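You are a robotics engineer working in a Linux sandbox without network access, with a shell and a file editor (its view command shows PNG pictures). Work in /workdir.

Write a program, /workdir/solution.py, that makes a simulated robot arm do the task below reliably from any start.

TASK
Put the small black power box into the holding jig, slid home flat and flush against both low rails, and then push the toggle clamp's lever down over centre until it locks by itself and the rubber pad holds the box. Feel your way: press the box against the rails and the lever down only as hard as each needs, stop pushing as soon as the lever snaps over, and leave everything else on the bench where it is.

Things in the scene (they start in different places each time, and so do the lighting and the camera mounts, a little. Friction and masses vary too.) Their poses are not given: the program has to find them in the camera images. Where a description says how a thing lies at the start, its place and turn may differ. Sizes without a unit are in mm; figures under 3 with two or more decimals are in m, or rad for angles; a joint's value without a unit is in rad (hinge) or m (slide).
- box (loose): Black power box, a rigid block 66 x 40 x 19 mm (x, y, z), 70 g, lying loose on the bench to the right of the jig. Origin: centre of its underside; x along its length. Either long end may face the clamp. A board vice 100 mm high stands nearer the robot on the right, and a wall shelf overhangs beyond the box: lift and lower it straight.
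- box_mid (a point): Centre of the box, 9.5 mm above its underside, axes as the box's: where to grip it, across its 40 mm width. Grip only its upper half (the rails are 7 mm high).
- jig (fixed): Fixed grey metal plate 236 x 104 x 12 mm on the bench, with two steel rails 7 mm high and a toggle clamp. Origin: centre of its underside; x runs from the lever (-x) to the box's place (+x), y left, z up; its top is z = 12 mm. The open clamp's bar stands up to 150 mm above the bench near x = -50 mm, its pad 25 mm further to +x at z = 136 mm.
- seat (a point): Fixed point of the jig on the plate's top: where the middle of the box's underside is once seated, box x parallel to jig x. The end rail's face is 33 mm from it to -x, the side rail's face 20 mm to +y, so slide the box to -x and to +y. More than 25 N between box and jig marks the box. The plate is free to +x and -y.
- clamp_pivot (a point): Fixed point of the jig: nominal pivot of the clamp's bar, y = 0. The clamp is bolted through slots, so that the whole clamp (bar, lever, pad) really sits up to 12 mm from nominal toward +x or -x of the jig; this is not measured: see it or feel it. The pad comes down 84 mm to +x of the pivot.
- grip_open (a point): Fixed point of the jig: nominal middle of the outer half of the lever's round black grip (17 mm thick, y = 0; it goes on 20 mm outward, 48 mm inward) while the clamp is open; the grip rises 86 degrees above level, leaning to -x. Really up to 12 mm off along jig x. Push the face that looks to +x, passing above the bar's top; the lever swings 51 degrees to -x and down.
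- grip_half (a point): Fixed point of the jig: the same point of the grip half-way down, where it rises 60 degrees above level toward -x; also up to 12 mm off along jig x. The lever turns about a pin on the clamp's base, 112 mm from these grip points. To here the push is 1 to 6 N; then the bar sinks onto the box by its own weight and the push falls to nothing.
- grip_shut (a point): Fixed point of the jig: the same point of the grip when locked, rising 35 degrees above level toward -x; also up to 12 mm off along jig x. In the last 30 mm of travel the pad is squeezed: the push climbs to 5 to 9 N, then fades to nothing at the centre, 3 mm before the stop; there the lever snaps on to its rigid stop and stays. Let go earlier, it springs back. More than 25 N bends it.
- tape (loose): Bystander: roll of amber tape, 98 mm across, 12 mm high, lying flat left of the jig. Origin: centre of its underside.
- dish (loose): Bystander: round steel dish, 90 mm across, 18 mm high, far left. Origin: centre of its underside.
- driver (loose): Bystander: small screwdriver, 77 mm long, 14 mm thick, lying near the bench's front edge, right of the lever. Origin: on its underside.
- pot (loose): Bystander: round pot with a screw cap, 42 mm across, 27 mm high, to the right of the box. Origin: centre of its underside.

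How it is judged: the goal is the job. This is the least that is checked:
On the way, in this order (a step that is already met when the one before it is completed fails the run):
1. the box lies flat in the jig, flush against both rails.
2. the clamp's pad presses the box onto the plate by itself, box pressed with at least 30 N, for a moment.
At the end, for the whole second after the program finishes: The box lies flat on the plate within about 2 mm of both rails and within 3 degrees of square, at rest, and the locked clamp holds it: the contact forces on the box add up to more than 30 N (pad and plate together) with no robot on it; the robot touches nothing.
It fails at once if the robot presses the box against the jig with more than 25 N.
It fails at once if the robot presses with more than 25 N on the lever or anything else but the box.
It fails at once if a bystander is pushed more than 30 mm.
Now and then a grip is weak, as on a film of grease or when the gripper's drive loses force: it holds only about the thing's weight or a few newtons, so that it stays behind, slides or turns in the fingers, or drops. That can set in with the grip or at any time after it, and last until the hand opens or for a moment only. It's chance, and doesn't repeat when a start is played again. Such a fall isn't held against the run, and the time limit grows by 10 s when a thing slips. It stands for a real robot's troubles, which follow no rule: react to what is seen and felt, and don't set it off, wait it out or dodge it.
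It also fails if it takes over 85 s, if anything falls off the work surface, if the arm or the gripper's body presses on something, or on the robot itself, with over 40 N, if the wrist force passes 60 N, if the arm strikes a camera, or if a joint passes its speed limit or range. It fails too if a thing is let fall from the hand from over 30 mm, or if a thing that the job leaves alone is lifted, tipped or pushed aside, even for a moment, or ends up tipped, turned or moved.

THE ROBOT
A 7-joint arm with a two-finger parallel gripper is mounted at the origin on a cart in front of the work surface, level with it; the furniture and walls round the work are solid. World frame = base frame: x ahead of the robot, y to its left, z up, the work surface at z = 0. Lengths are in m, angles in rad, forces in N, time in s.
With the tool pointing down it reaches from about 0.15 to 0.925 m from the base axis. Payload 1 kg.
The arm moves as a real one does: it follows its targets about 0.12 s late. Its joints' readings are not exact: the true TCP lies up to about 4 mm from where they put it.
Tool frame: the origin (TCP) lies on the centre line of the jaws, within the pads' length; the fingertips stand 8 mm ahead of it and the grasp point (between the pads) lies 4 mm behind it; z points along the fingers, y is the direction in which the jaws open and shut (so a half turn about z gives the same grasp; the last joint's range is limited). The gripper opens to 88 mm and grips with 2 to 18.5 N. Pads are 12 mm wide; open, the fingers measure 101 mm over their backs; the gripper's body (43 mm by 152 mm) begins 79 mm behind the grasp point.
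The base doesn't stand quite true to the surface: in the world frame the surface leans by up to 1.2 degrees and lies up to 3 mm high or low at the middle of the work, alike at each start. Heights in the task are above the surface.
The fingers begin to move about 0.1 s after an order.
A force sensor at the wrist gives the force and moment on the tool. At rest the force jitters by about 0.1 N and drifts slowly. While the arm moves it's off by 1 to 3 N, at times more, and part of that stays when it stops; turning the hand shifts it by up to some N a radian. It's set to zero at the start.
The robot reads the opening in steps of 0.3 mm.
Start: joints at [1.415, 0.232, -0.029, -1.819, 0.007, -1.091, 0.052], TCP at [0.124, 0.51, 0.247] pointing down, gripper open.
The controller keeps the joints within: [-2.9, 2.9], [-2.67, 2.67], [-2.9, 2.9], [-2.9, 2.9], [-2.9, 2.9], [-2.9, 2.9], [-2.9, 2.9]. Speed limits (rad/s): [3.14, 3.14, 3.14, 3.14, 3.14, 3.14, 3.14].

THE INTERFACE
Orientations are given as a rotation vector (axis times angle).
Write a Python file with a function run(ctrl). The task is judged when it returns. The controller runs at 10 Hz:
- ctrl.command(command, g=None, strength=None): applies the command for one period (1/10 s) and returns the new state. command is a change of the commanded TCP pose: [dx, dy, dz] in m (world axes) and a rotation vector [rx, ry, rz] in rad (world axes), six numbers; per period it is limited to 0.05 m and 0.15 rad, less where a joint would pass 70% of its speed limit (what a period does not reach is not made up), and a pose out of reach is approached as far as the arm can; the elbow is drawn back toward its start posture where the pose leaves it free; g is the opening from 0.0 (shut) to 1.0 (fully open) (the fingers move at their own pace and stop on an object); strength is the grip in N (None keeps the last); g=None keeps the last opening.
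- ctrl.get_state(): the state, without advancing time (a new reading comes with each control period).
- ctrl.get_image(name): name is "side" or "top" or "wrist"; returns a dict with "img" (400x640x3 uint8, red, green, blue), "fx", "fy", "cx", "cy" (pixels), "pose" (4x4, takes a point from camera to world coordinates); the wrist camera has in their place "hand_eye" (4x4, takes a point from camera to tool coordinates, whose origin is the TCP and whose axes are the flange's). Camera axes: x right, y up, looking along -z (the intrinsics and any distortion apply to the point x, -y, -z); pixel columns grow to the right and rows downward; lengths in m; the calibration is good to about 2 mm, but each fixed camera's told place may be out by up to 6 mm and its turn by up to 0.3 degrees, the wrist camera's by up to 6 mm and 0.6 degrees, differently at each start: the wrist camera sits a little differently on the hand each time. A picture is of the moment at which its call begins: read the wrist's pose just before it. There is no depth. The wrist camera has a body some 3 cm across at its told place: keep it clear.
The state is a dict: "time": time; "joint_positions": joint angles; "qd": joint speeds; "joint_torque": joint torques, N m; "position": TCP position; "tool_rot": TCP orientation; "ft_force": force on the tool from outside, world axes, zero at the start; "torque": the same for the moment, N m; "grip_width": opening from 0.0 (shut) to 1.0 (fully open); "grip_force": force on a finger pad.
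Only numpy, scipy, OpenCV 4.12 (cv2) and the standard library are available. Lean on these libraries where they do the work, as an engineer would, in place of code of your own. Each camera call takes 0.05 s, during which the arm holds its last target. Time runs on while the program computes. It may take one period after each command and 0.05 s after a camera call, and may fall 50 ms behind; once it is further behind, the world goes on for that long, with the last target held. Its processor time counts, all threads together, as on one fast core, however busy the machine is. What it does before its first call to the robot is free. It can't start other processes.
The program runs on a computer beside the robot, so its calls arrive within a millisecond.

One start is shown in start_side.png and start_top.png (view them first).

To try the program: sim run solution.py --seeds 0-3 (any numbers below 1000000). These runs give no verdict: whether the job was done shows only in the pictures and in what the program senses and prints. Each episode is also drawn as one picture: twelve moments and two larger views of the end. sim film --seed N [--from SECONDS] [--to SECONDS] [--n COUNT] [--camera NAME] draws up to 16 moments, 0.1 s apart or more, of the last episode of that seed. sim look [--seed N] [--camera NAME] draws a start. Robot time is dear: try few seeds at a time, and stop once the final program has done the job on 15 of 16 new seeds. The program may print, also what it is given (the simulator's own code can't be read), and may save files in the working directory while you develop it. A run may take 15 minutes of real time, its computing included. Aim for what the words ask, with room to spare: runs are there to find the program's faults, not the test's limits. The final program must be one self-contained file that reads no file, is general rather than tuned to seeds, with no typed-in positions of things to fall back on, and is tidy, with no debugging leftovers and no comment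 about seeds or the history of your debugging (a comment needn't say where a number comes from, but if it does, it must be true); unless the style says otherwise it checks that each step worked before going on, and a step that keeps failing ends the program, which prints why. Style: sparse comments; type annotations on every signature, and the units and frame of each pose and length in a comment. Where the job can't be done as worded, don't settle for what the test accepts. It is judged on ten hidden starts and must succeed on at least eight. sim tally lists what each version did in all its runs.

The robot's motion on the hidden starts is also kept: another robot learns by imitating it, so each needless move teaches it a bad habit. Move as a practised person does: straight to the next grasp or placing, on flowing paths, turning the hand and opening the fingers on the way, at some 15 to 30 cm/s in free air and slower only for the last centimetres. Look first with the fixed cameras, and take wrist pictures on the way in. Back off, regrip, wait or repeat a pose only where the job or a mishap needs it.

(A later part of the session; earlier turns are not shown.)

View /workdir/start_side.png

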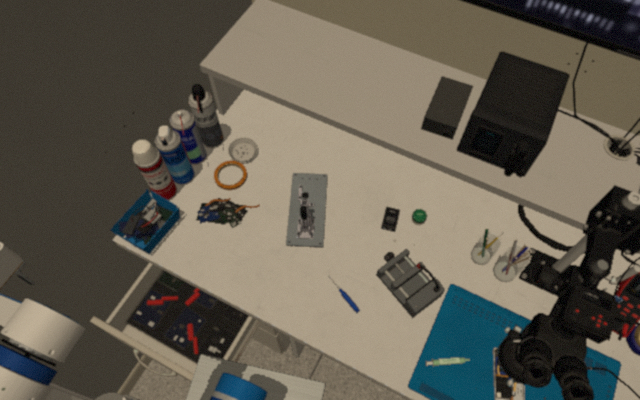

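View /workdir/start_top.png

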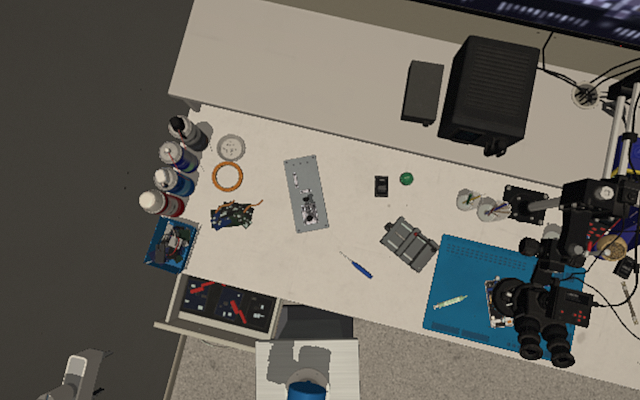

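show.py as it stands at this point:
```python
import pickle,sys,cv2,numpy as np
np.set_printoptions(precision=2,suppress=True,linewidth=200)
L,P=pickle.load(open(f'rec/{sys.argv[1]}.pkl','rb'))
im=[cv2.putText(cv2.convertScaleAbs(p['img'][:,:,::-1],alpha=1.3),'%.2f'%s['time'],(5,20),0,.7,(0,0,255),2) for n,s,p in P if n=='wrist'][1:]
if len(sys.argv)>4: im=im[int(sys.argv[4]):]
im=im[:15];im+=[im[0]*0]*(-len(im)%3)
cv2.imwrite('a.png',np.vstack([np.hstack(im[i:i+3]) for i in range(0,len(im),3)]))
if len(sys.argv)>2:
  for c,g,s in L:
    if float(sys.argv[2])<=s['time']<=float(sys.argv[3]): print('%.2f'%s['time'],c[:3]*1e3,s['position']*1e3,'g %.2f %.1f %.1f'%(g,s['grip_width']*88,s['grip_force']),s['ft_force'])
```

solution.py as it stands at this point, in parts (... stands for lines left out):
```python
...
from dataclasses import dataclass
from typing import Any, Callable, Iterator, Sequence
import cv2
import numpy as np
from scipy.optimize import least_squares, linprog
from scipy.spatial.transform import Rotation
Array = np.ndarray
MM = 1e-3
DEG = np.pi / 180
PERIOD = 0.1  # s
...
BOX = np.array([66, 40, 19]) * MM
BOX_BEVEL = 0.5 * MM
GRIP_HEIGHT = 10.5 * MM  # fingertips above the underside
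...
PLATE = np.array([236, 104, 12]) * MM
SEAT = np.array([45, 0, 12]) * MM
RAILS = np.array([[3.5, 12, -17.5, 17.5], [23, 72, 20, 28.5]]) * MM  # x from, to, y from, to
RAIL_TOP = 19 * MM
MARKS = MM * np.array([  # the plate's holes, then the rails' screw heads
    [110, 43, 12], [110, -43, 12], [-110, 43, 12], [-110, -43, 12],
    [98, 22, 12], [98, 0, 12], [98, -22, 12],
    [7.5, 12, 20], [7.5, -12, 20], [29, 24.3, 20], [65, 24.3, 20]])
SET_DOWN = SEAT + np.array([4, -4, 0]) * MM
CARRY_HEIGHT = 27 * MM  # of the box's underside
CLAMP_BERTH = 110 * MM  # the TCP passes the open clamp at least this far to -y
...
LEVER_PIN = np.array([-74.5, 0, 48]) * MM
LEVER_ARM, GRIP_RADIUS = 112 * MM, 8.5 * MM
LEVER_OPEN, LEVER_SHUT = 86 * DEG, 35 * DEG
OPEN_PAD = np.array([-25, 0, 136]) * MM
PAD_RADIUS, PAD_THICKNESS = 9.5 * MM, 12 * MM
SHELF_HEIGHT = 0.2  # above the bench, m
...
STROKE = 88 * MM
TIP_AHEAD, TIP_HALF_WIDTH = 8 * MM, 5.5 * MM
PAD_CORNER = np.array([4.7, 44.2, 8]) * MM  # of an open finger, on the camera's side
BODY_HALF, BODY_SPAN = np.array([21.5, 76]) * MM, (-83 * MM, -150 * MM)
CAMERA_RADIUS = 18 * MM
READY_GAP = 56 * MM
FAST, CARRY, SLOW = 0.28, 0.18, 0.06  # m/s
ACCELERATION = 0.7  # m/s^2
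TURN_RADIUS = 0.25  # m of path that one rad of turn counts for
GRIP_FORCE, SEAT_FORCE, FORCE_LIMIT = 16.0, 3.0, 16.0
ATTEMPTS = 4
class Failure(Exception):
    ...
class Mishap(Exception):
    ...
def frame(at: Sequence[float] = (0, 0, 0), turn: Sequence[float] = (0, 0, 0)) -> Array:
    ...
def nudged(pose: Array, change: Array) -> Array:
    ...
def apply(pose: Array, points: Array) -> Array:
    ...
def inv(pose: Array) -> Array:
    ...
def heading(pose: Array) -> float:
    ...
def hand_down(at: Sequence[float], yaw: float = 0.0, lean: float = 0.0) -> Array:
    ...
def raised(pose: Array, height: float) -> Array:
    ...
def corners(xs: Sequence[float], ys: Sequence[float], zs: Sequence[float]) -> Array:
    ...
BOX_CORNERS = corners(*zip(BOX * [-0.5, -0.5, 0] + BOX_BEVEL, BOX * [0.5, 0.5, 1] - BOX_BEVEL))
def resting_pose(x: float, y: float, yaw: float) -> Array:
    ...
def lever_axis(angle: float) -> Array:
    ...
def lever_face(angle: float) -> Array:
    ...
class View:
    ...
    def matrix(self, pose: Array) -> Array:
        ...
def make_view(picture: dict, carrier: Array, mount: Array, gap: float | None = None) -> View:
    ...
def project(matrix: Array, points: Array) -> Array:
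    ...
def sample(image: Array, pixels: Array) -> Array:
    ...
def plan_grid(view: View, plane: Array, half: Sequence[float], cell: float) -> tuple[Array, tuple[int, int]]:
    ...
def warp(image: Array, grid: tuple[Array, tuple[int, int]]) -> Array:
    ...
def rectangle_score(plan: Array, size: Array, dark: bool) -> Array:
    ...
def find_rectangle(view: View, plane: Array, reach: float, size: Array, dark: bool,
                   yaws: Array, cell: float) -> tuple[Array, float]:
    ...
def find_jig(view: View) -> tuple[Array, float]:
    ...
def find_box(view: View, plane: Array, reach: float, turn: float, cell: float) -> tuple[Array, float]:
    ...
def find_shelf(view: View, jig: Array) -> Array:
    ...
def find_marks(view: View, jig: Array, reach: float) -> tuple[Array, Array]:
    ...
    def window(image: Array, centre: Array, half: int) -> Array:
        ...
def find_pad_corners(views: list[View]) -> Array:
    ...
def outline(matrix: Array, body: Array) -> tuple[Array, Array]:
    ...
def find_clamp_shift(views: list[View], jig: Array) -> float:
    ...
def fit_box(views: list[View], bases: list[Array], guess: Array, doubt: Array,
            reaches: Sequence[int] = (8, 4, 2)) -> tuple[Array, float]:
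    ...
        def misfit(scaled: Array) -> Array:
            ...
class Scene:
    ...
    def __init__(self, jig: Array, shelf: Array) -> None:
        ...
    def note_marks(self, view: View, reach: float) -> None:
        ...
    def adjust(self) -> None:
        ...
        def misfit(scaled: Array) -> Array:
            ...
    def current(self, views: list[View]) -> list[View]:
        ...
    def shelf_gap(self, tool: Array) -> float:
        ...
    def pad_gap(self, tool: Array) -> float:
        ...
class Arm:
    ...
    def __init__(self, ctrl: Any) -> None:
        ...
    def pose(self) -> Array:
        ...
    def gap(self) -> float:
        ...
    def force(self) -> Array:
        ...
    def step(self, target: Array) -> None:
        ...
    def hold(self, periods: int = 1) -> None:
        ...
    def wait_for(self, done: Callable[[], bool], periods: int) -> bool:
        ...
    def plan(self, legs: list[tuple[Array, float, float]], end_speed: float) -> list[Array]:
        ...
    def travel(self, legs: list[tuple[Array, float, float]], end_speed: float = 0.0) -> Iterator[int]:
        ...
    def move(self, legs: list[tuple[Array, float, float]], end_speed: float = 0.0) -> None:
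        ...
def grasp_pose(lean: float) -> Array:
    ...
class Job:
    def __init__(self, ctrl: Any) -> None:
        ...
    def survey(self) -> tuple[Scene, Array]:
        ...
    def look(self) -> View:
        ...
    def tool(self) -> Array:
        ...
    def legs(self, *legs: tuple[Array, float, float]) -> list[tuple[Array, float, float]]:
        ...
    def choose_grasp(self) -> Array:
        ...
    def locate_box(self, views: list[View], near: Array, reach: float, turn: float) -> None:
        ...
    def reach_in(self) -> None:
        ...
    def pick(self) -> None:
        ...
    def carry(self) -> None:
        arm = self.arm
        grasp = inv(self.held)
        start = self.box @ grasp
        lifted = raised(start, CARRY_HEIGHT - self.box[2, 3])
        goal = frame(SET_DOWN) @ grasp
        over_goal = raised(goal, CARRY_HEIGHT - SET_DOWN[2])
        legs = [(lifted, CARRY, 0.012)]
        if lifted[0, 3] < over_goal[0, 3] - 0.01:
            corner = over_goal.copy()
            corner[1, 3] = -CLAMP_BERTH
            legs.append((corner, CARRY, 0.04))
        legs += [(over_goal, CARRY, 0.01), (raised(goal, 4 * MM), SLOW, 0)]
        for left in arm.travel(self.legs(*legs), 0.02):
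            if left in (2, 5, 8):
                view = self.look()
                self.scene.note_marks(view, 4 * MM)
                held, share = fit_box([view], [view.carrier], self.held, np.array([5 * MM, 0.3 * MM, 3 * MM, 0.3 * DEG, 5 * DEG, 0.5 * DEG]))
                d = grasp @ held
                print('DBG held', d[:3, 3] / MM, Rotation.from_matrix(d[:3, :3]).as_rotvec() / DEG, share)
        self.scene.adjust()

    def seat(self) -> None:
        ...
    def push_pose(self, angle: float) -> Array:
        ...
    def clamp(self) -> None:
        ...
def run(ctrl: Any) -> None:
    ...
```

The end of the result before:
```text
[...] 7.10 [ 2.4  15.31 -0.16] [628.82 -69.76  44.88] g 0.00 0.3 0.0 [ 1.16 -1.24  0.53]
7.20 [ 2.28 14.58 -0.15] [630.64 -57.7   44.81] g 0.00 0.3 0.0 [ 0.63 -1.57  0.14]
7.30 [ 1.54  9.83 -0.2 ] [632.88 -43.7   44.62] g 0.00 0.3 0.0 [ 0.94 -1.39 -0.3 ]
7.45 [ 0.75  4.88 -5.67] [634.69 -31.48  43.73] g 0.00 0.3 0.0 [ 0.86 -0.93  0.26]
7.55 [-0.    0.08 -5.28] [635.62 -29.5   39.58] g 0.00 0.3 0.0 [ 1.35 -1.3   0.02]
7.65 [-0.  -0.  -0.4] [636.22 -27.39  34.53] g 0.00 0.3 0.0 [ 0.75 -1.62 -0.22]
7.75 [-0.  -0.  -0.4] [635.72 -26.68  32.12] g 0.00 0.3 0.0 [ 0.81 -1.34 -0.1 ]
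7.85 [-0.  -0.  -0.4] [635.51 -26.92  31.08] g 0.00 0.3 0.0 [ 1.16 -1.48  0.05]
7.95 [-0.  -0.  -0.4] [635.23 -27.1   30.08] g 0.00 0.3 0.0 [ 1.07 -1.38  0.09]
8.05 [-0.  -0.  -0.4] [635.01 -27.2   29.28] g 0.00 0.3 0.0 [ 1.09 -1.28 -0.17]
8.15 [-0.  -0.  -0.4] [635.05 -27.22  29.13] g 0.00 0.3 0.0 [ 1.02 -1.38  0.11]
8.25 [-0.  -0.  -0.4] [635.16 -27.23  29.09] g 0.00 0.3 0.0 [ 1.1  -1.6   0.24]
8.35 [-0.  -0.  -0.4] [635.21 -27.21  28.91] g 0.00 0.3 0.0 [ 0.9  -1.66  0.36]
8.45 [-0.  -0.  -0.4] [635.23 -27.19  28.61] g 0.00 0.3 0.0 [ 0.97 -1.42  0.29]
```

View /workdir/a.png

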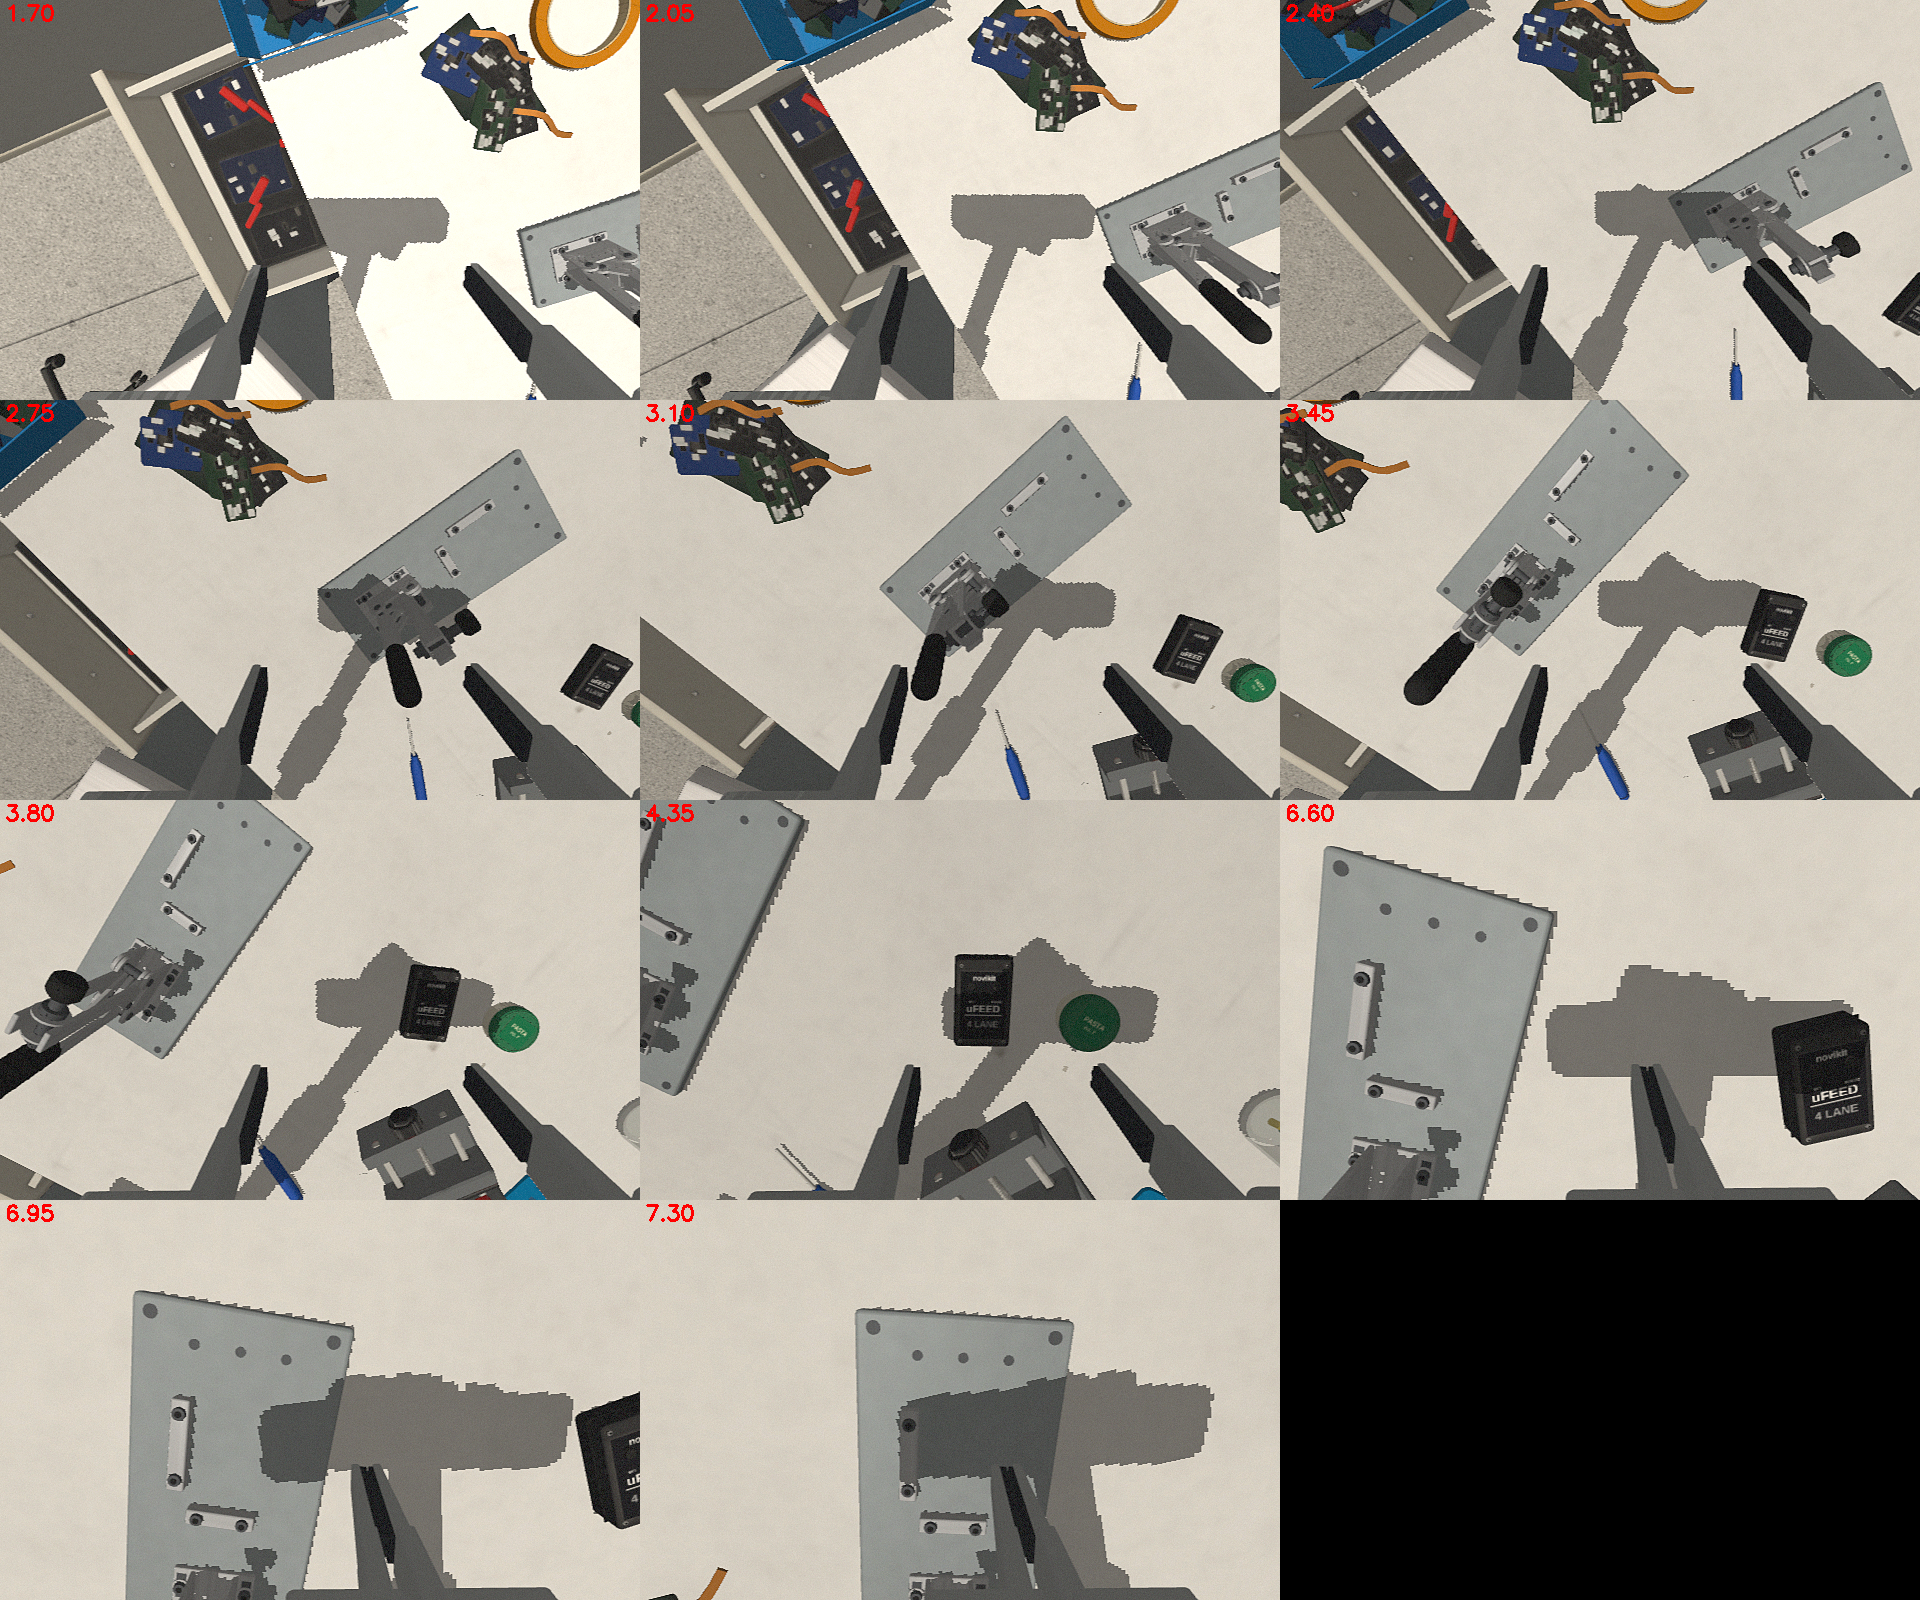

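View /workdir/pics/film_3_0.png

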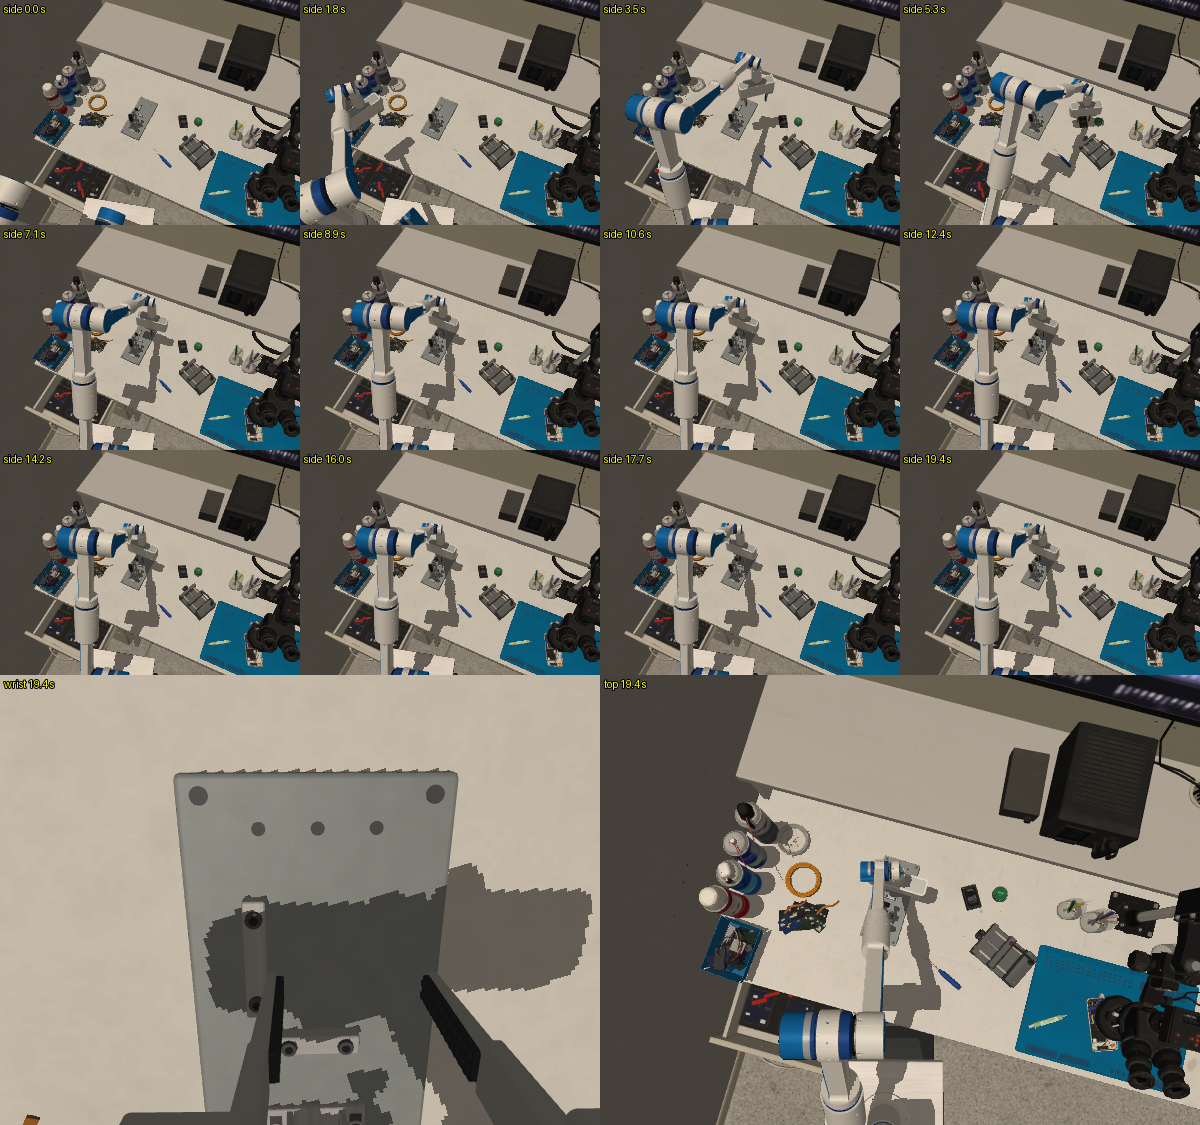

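```bash
cd /workdir; python3 - <<'E'
s=open('solution.py').read()
s=s.replace("""            if left in (2, 5, 8):
""","""            if arm.gap < 0.035:
                raise Failure('lost')
            if left in (2, 5, 8):
""")
open('solution.py','w').write(s)
E
./go 0
```

```text
seed 0: ran (22.4 s)
  peaks (forces smoothed over 0.04 s; joint_speed as a share of its limit): {'wrist_N': 9.58, 'joint_speed': 0.19}
  printed:
    DBG 7 [4, 11, 11, 10, 9, 8] [-1.78  2.31 -2.62] [-0.6   0.1   0.61] [-5.78  4.91 -2.89] [-0.22 -0.77  0.41] clamp -0.0015
    DBG box [  76.63 -214.6     0.14] 30.736121598278388 0.9924812030075187
    DBG lean 0.0 0.031452898378618865 0.034961106166405645
    DBG held [ 0.22  0.43 -0.4 ] [-0.02 -0.68  0.36] 0.7966101694915254
    DBG held [ 0.18  0.4  -0.45] [-0.02 -0.68  0.38] 0.7966101694915254
    DBG held [ 0.22  0.44 -0.37] [-0.02 -0.79  0.34] 0.7966101694915254
    DBG 2 [ 3.44 -4.97  3.9 ] [ 4.53 -4.87  6.94] [-0.47 -0.45 -0.29]
    DBG 2 [ 3.44 -4.97  3.5 ] [ 3.83 -4.3   4.55] [-0.52 -0.18 -0.16]
    DBG 2 [ 3.44 -4.97  3.1 ] [ 3.71 -4.61  3.52] [-0.12 -0.23  0.01]
    DBG 2 [ 3.44 -4.97  2.7 ] [ 3.48 -4.88  2.52] [-0.24 -0.16  0.05]
    DBG 2 [ 3.44 -4.97  2.3 ] [ 3.28 -5.02  1.74] [-0.25 -0.06 -0.21]
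    DBG 2 [ 3.44 -4.97  1.9 ] [ 3.34 -5.03  1.61] [-0.29 -0.18  0.08]
    DBG 2 [ 3.44 -4.97  1.5 ] [ 3.46 -4.99  1.57] [-0.15 -0.36  0.2 ]
    DBG 2 [ 3.44 -4.97  1.1 ] [ 3.51 -4.95  1.39] [-0.33 -0.48  0.33]
    DBG 2 [ 3.44 -4.97  0.7 ] [ 3.52 -4.93  1.09] [-0.33 -0.24  0.26]
    DBG 2 [ 3.44 -4.97  0.3 ] [ 3.56 -4.92  0.82] [-0.35 -0.28  0.87]
    DBG 2 [ 3.44 -4.97 -0.1 ] [ 3.7  -4.91  0.8 ] [-0.67 -0.61  2.07]
    DBG 2 [ 3.44 -4.97 -0.5 ] [ 3.95 -4.9   0.77] [-1.15 -0.38  3.82]
    DBG 2 [ 3.44 -4.97 -0.9 ] [ 4.22 -4.86  0.74] [-1.71 -0.42  5.78]
    DBG hold [ 4.45 -4.84  0.73] [-2.17 -0.58  7.13]
    DBG hold [ 4.53 -4.83  0.73] [-1.95 -0.68  7.11]
    DBG hold [ 4.53 -4.84  0.73] [-1.96 -0.63  7.18]
    DBG 0 [ 3.04 -4.97 -0.9 ] [ 4.53 -4.84  0.73] [-1.85 -0.57  7.1 ]
    DBG 0 [ 2.64 -4.97 -0.9 ] [ 4.54 -4.84  0.74] [-0.98 -0.58  6.31]
    DBG 0 [ 2.24 -4.97 -0.9 ] [ 4.55 -4.84  0.75] [-0.31 -0.52  5.64]
    DBG 0 [ 1.84 -4.97 -0.9 ] [ 4.55 -4.85  0.74] [ 0.37 -0.53  5.9 ]
    DBG 0 [ 1.44 -4.97 -0.9 ] [ 4.43 -4.84  0.73] [ 1.33 -0.7   6.36]
    DBG 0 [ 1.04 -4.97 -0.9 ] [ 4.08 -4.82  0.73] [ 1.18 -0.74  6.35]
    DBG 0 [ 0.64 -4.97 -0.9 ] [ 3.69 -4.81  0.73] [ 1.35 -0.47  6.55]
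    DBG 0 [ 0.24 -4.97 -0.9 ] [ 3.28 -4.78  0.73] [ 1.23 -0.47  6.47]
    DBG 0 [-0.16 -4.97 -0.9 ] [ 2.89 -4.77  0.74] [ 1.16 -0.51  6.27]
    DBG 0 [-0.56 -4.97 -0.9 ] [ 2.49 -4.75  0.73] [ 1.26 -0.33  6.28]
    DBG 0 [-0.96 -4.97 -0.9 ] [ 2.08 -4.75  0.73] [ 1.01 -0.53  6.54]
    DBG 0 [-1.36 -4.97 -0.9 ] [ 1.69 -4.73  0.73] [ 1.38 -0.63  6.29]
    DBG 0 [-1.76 -4.97 -0.9 ] [ 1.29 -4.71  0.73] [ 1.22 -0.33  6.26]
    DBG 0 [-2.16 -4.97 -0.9 ] [ 0.89 -4.7   0.73] [ 1.39 -0.32  6.41]
    DBG 0 [-2.56 -4.97 -0.9 ] [ 0.48 -4.7   0.73] [ 1.42 -0.4   6.55]
    DBG 0 [-2.96 -4.97 -0.9 ] [ 0.28 -4.7   0.73] [ 1.77 -0.41  5.76]
    DBG 0 [-3.36 -4.97 -0.9 ] [ 0.27 -4.7   0.73] [ 3.53 -0.33  5.4 ]
    DBG 0 [-3.76 -4.97 -0.9 ] [ 0.25 -4.72  0.74] [ 5.5  -0.19  5.08]
    DBG hold [ 0.24 -4.74  0.75] [ 6.08 -0.08  4.56]
    DBG hold [ 0.24 -4.75  0.75] [ 6.07 -0.1   4.39]
    DBG hold [ 0.24 -4.74  0.75] [ 6.11 -0.18  4.52]
    DBG 1 [-3.76 -4.57 -0.9 ] [ 0.24 -4.74  0.74] [ 6.03 -0.25  4.55]
    DBG 1 [-3.76 -4.17 -0.9 ] [ 0.25 -4.74  0.76] [ 5.78 -0.54  4.75]
    DBG 1 [-3.76 -3.77 -0.9 ] [ 0.24 -4.75  0.75] [ 5.83 -0.7   5.05]
    DBG 1 [-3.76 -3.37 -0.9 ] [ 0.24 -4.74  0.76] [ 5.51 -1.08  5.29]
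    DBG 1 [-3.76 -2.97 -0.9 ] [ 0.24 -4.74  0.76] [ 5.49 -1.65  5.44]
    DBG 1 [-3.76 -2.57 -0.9 ] [ 0.23 -4.73  0.77] [ 5.14 -1.9   5.7 ]
    DBG 1 [-3.76 -2.17 -0.9 ] [ 0.24 -4.73  0.77] [ 5.3  -2.11  5.51]
    DBG 1 [-3.76 -1.77 -0.9 ] [ 0.24 -4.72  0.78] [ 4.98 -2.39  5.73]
    DBG 1 [-3.76 -1.37 -0.9 ] [ 0.23 -4.72  0.78] [ 5.13 -2.64  5.87]
    DBG 1 [-3.76 -0.97 -0.9 ] [ 0.22 -4.71  0.79] [ 5.06 -2.82  5.96]
    DBG 1 [-3.76 -0.57 -0.9 ] [ 0.21 -4.46  0.78] [ 5.11 -2.65  5.94]
    DBG 1 [-3.76 -0.17 -0.9 ] [ 0.21 -3.98  0.79] [ 4.88 -2.87  6.21]
    DBG 1 [-3.76  0.23 -0.9 ] [ 0.21 -3.62  0.78] [ 5.16 -2.73  6.18]
    DBG 1 [-3.76  0.63 -0.9 ] [ 0.22 -3.31  0.79] [ 5.31 -2.77  6.25]
    DBG 1 [-3.76  1.03 -0.9 ] [ 0.21 -2.99  0.79] [ 5.17 -3.    6.34]
    DBG 1 [-3.76  1.43 -0.9 ] [ 0.2  -2.67  0.79] [ 5.34 -2.92  6.29]
    DBG 1 [-3.76  1.83 -0.9 ] [ 0.21 -2.34  0.79] [ 5.48 -3.03  6.31]
    DBG 1 [-3.76  2.23 -0.9 ] [ 0.2  -2.03  0.78] [ 5.73 -3.08  6.42]
    DBG 1 [-3.76  2.63 -0.9 ] [ 0.2  -1.73  0.79] [ 6.02 -3.07  6.45]
    DBG 1 [-3.76  3.03 -0.9 ] [ 0.2  -1.44  0.78] [ 5.94 -3.09  6.6 ]
    DBG 1 [-3.76  3.43 -0.9 ] [ 0.2  -1.16  0.79] [ 6.1  -3.2   6.71]
    DBG 1 [-3.76  3.83 -0.9 ] [ 0.19 -0.87  0.78] [ 5.93 -3.13  6.86]
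    DBG 1 [-3.76  4.23 -0.9 ] [ 0.19 -0.7   0.79] [ 6.04 -3.58  6.35]
    DBG 1 [-3.76  4.63 -0.9 ] [ 0.19 -0.68  0.8 ] [ 6.04 -3.76  6.45]
    DBG 1 [-3.76  5.03 -0.9 ] [ 0.19 -0.7   0.81] [ 5.86 -4.14  6.58]
    DBG hold [ 0.18 -0.68  0.81] [ 5.94 -4.24  6.59]
    DBG hold [ 0.18 -0.69  0.8 ] [ 5.55 -4.24  7.22]
    DBG hold [ 0.18 -0.68  0.81] [ 5.41 -4.29  6.79]
    DBG seated [0.45 0.07 0.64] -0.389418958851474 0.9647058823529412
    DBG lever 88.0 [-0.51  0.39 -0.07] -0.5 [6.21 1.17 1.28]
    DBG lever 86.0 [-0.43  0.63 -0.27] -0.4 [5.26 0.7  0.67]
    DBG lever 84.0 [-0.21  0.5  -0.38] -0.2 [5.07 0.44 0.38]
    DBG lever 82.0 [ 0.24  0.57 -0.04] 0.2 [5.34 0.37 0.5 ]
    DBG lever 80.0 [ 0.69  0.75 -0.2 ] 0.6 [5.11 0.36 0.57]
    DBG lever 78.0 [ 0.53  0.39 -0.71] 0.4 [4.9  0.35 0.67]
    DBG lever 76.0 [ 0.82  0.42 -0.59] 0.7 [4.79 0.33 0.79]
    DBG lever 74.0 [ 0.41  0.31 -0.44] 0.3 [4.75 0.31 0.93]
    DBG lever 72.0 [ 1.3   1.04 -0.75] 1.0 [4.78 0.3  1.09]
    DBG lever 70.0 [ 1.55  0.76 -0.9 ] 1.2 [4.85 0.3  1.28]
    DBG lever 68.0 [ 1.79  1.23 -1.28] 1.2 [4.93 0.29 1.47]
    DBG lever 66.0 [ 2.72  1.32 -1.22] 2.0 [4.95 0.28 1.65]
    DBG lever 64.0 [ 3.13  1.39 -1.15] 2.3 [4.79 0.26 1.78]
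    DBG lever 62.0 [ 2.13  0.96 -0.86] 1.5 [4.38 0.18 1.82]
    DBG lever 60.0 [ 1.49  1.23 -0.08] 1.2 [3.79 0.04 1.77]
    DBG lever 58.0 [ 0.65  0.47 -0.43] 0.3 [ 3.25 -0.14  1.7 ]
    DBG lever 56.0 [-0.54  0.4  -0.26] -0.6 [ 3.04 -0.27  1.73]
    DBG lever 54.0 [-0.54  0.22 -0.27] -0.6 [ 3.11 -0.28  1.9 ]
    DBG lever 52.0 [-0.48  0.35 -0.3 ] -0.6 [ 3.24 -0.21  2.11]
    DBG lever 51.4 [-0.58  0.43 -0.86] -1.0 [ 1.26 -0.18  0.96]
    DBG lever 50.8 [-0.62  0.2  -0.16] -0.6 [ 0.94 -0.07  0.72]
    DBG lever 50.2 [-0.08  0.34  0.46] 0.2 [1.47 0.   0.96]
    DBG lever 49.6 [0.27 0.34 0.7 ] 0.7 [1.8  0.02 1.16]
    DBG lever 49.0 [0.7  0.2  1.28] 1.4 [2.04 0.03 1.33]
    DBG lever 48.4 [ 1.33 -0.24  1.71] 2.1 [2.25 0.05 1.47]
    DBG lever 47.8 [ 1.81 -0.46  1.9 ] 2.6 [2.38 0.06 1.56]
    DBG lever 47.2 [ 2.76 -0.45  2.71] 3.9 [2.45 0.07 1.61]
    DBG lever 46.6 [ 3.01 -0.47  3.15] 4.4 [2.52 0.08 1.67]
    DBG lever 46.0 [ 3.32 -0.87  3.52] 4.8 [2.49 0.09 1.67]
    DBG lever 45.4 [ 3.4  -0.61  3.97] 5.2 [2.41 0.1  1.63]
    DBG lever 44.8 [ 4.35 -0.73  3.94] 5.9 [2.31 0.12 1.57]
    DBG lever 44.2 [ 4.34 -0.49  4.04] 5.9 [2.16 0.12 1.49]
    DBG lever 43.6 [ 4.74 -0.77  4.15] 6.3 [2.04 0.12 1.43]
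    DBG lever 43.0 [ 4.55 -1.19  4.58] 6.4 [2.05 0.19 1.48]
    DBG lever 42.4 [ 4.64 -0.81  4.67] 6.6 [2.07 0.22 1.51]
    DBG lever 41.8 [ 4.43 -0.81  4.64] 6.4 [2.   0.22 1.52]
    DBG lever 41.2 [ 4.16 -0.72  4.06] 5.8 [1.84 0.22 1.48]
    DBG lever 40.6 [ 4.43 -0.89  3.02] 5.2 [1.6  0.21 1.4 ]
    DBG lever 40.0 [ 4.5  -0.41  2.59] 4.9 [1.28 0.19 1.3 ]
    DBG lever 39.4 [ 4.69 -0.02  1.41] 4.1 [0.89 0.17 1.19]
    DBG lever 38.8 [ 4.34 -0.18  0.28] 2.9 [0.5  0.15 1.1 ]
    DBG lever 38.2 [ 2.97  0.25 -0.08] 1.8 [-0.07  0.11  0.84]
    DBG lever 37.6 [-0.23  0.15 -0.13] -0.2 [-1.48  0.06  0.15]
    DBG lever 37.0 [-0.4   0.45 -0.21] -0.4 [-2.31 -0.   -0.38]
    DBG lever 36.4 [-0.34  0.26 -0.11] -0.3 [-1.2   0.13  0.09]
    DBG lever 35.8 [-0.3   0.29  0.04] -0.1 [-0.33  0.19  0.52]
    DBG lever 35.2 [-0.41  0.42  0.1 ] -0.2 [0.2  0.15 0.76]
    DBG [-0.07  0.44  0.99]
    rec 195473
seed 0 drawn, picture: /workdir/pics/film_4_0.png
1 run
```

View /workdir/pics/film_4_0.png

```bash
cd /workdir; python3 show.py 195473 5.2 6 8; sim film --seed 0 --from 15.5 --to 22.4 --n 12 --camera wrist
```

View /workdir/a.png

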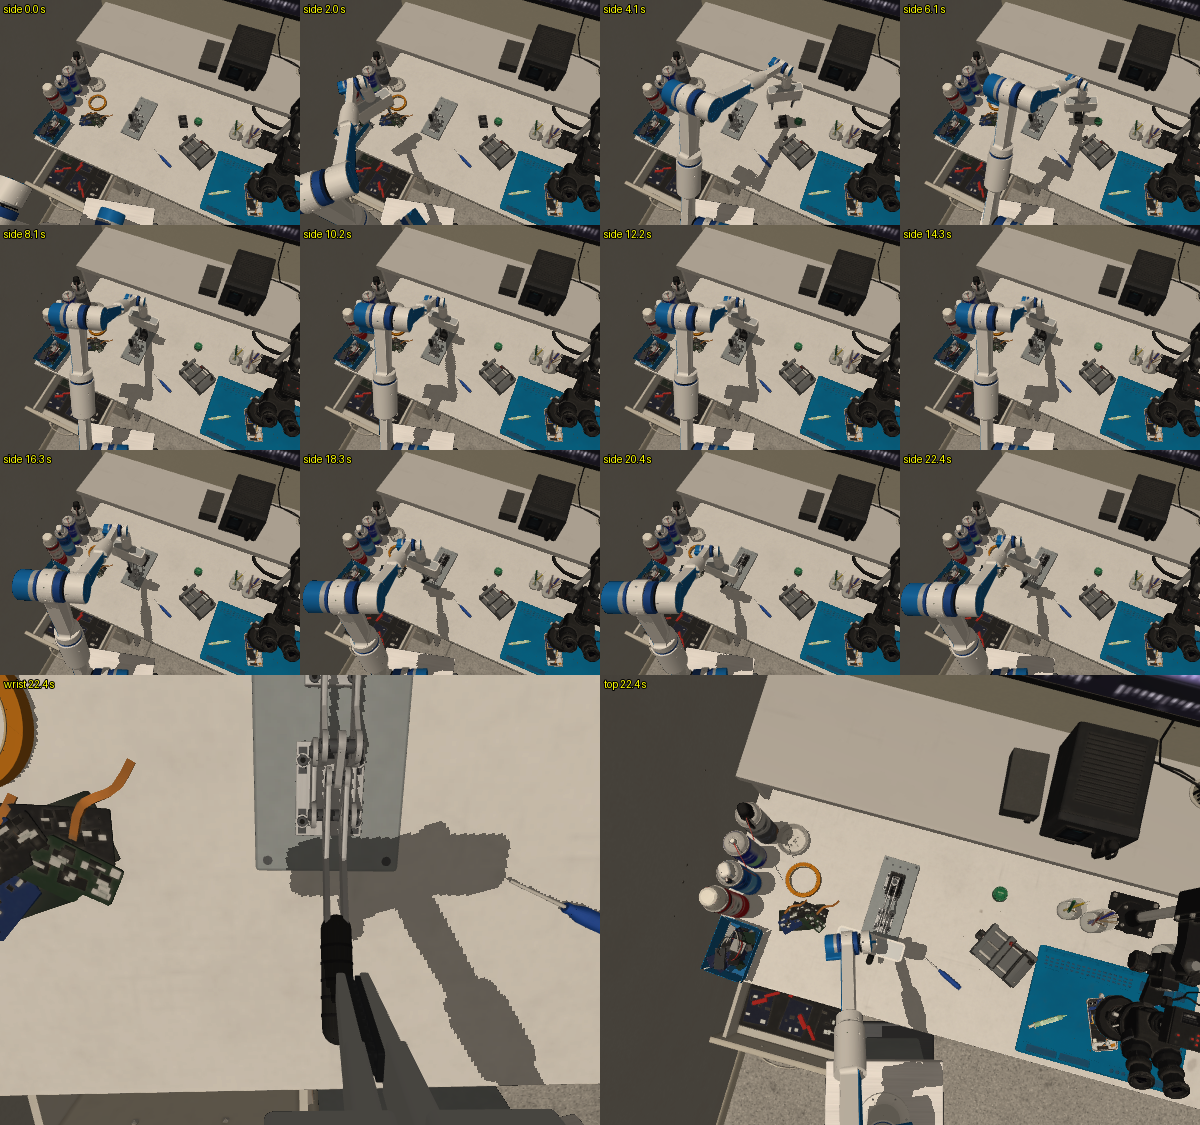

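```text
5.20 [-0.02 -0.03 -3.39] [ 602.35 -237.21   22.87] g 0.64 55.9 0.0 [ 0.89 -1.37 -0.43]
5.30 [0. 0. 0.] [ 602.21 -237.18   19.28] g 0.00 55.9 0.0 [ 1.23 -0.9  -0.36]
5.40 [0. 0. 0.] [ 602.2  -237.22   18.08] g 0.00 44.6 0.0 [ 0.82 -0.54 -0.35]
5.50 [0. 0. 0.] [ 602.33 -237.4    17.92] g 0.00 40.6 16.0 [ 0.06 -0.3   2.93]
5.60 [0.02 0.04 4.65] [ 602.23 -237.26   18.02] g 0.00 40.6 16.0 [ 0.83 -1.   -1.2 ]
5.70 [ 0.05  0.13 11.22] [ 601.26 -236.5    21.45] g 0.00 40.6 16.0 [ 0.96 -1.   -1.12]
5.80 [0.68 4.15 9.37] [ 600.64 -235.9    30.7 ] g 0.00 40.6 16.0 [ 1.3  -0.89 -0.96]
5.90 [1.54 9.8  1.48] [ 601.9  -233.78   40.5 ] g 0.00 40.6 16.0 [ 1.07 -2.34 -0.07]
6.00 [ 2.1  13.38 -0.14] [ 605.27 -225.21   45.03] g 0.00 40.6 16.0 [ 1.98 -0.8  -0.12]
picture: /workdir/pics/part_0_0.png
```

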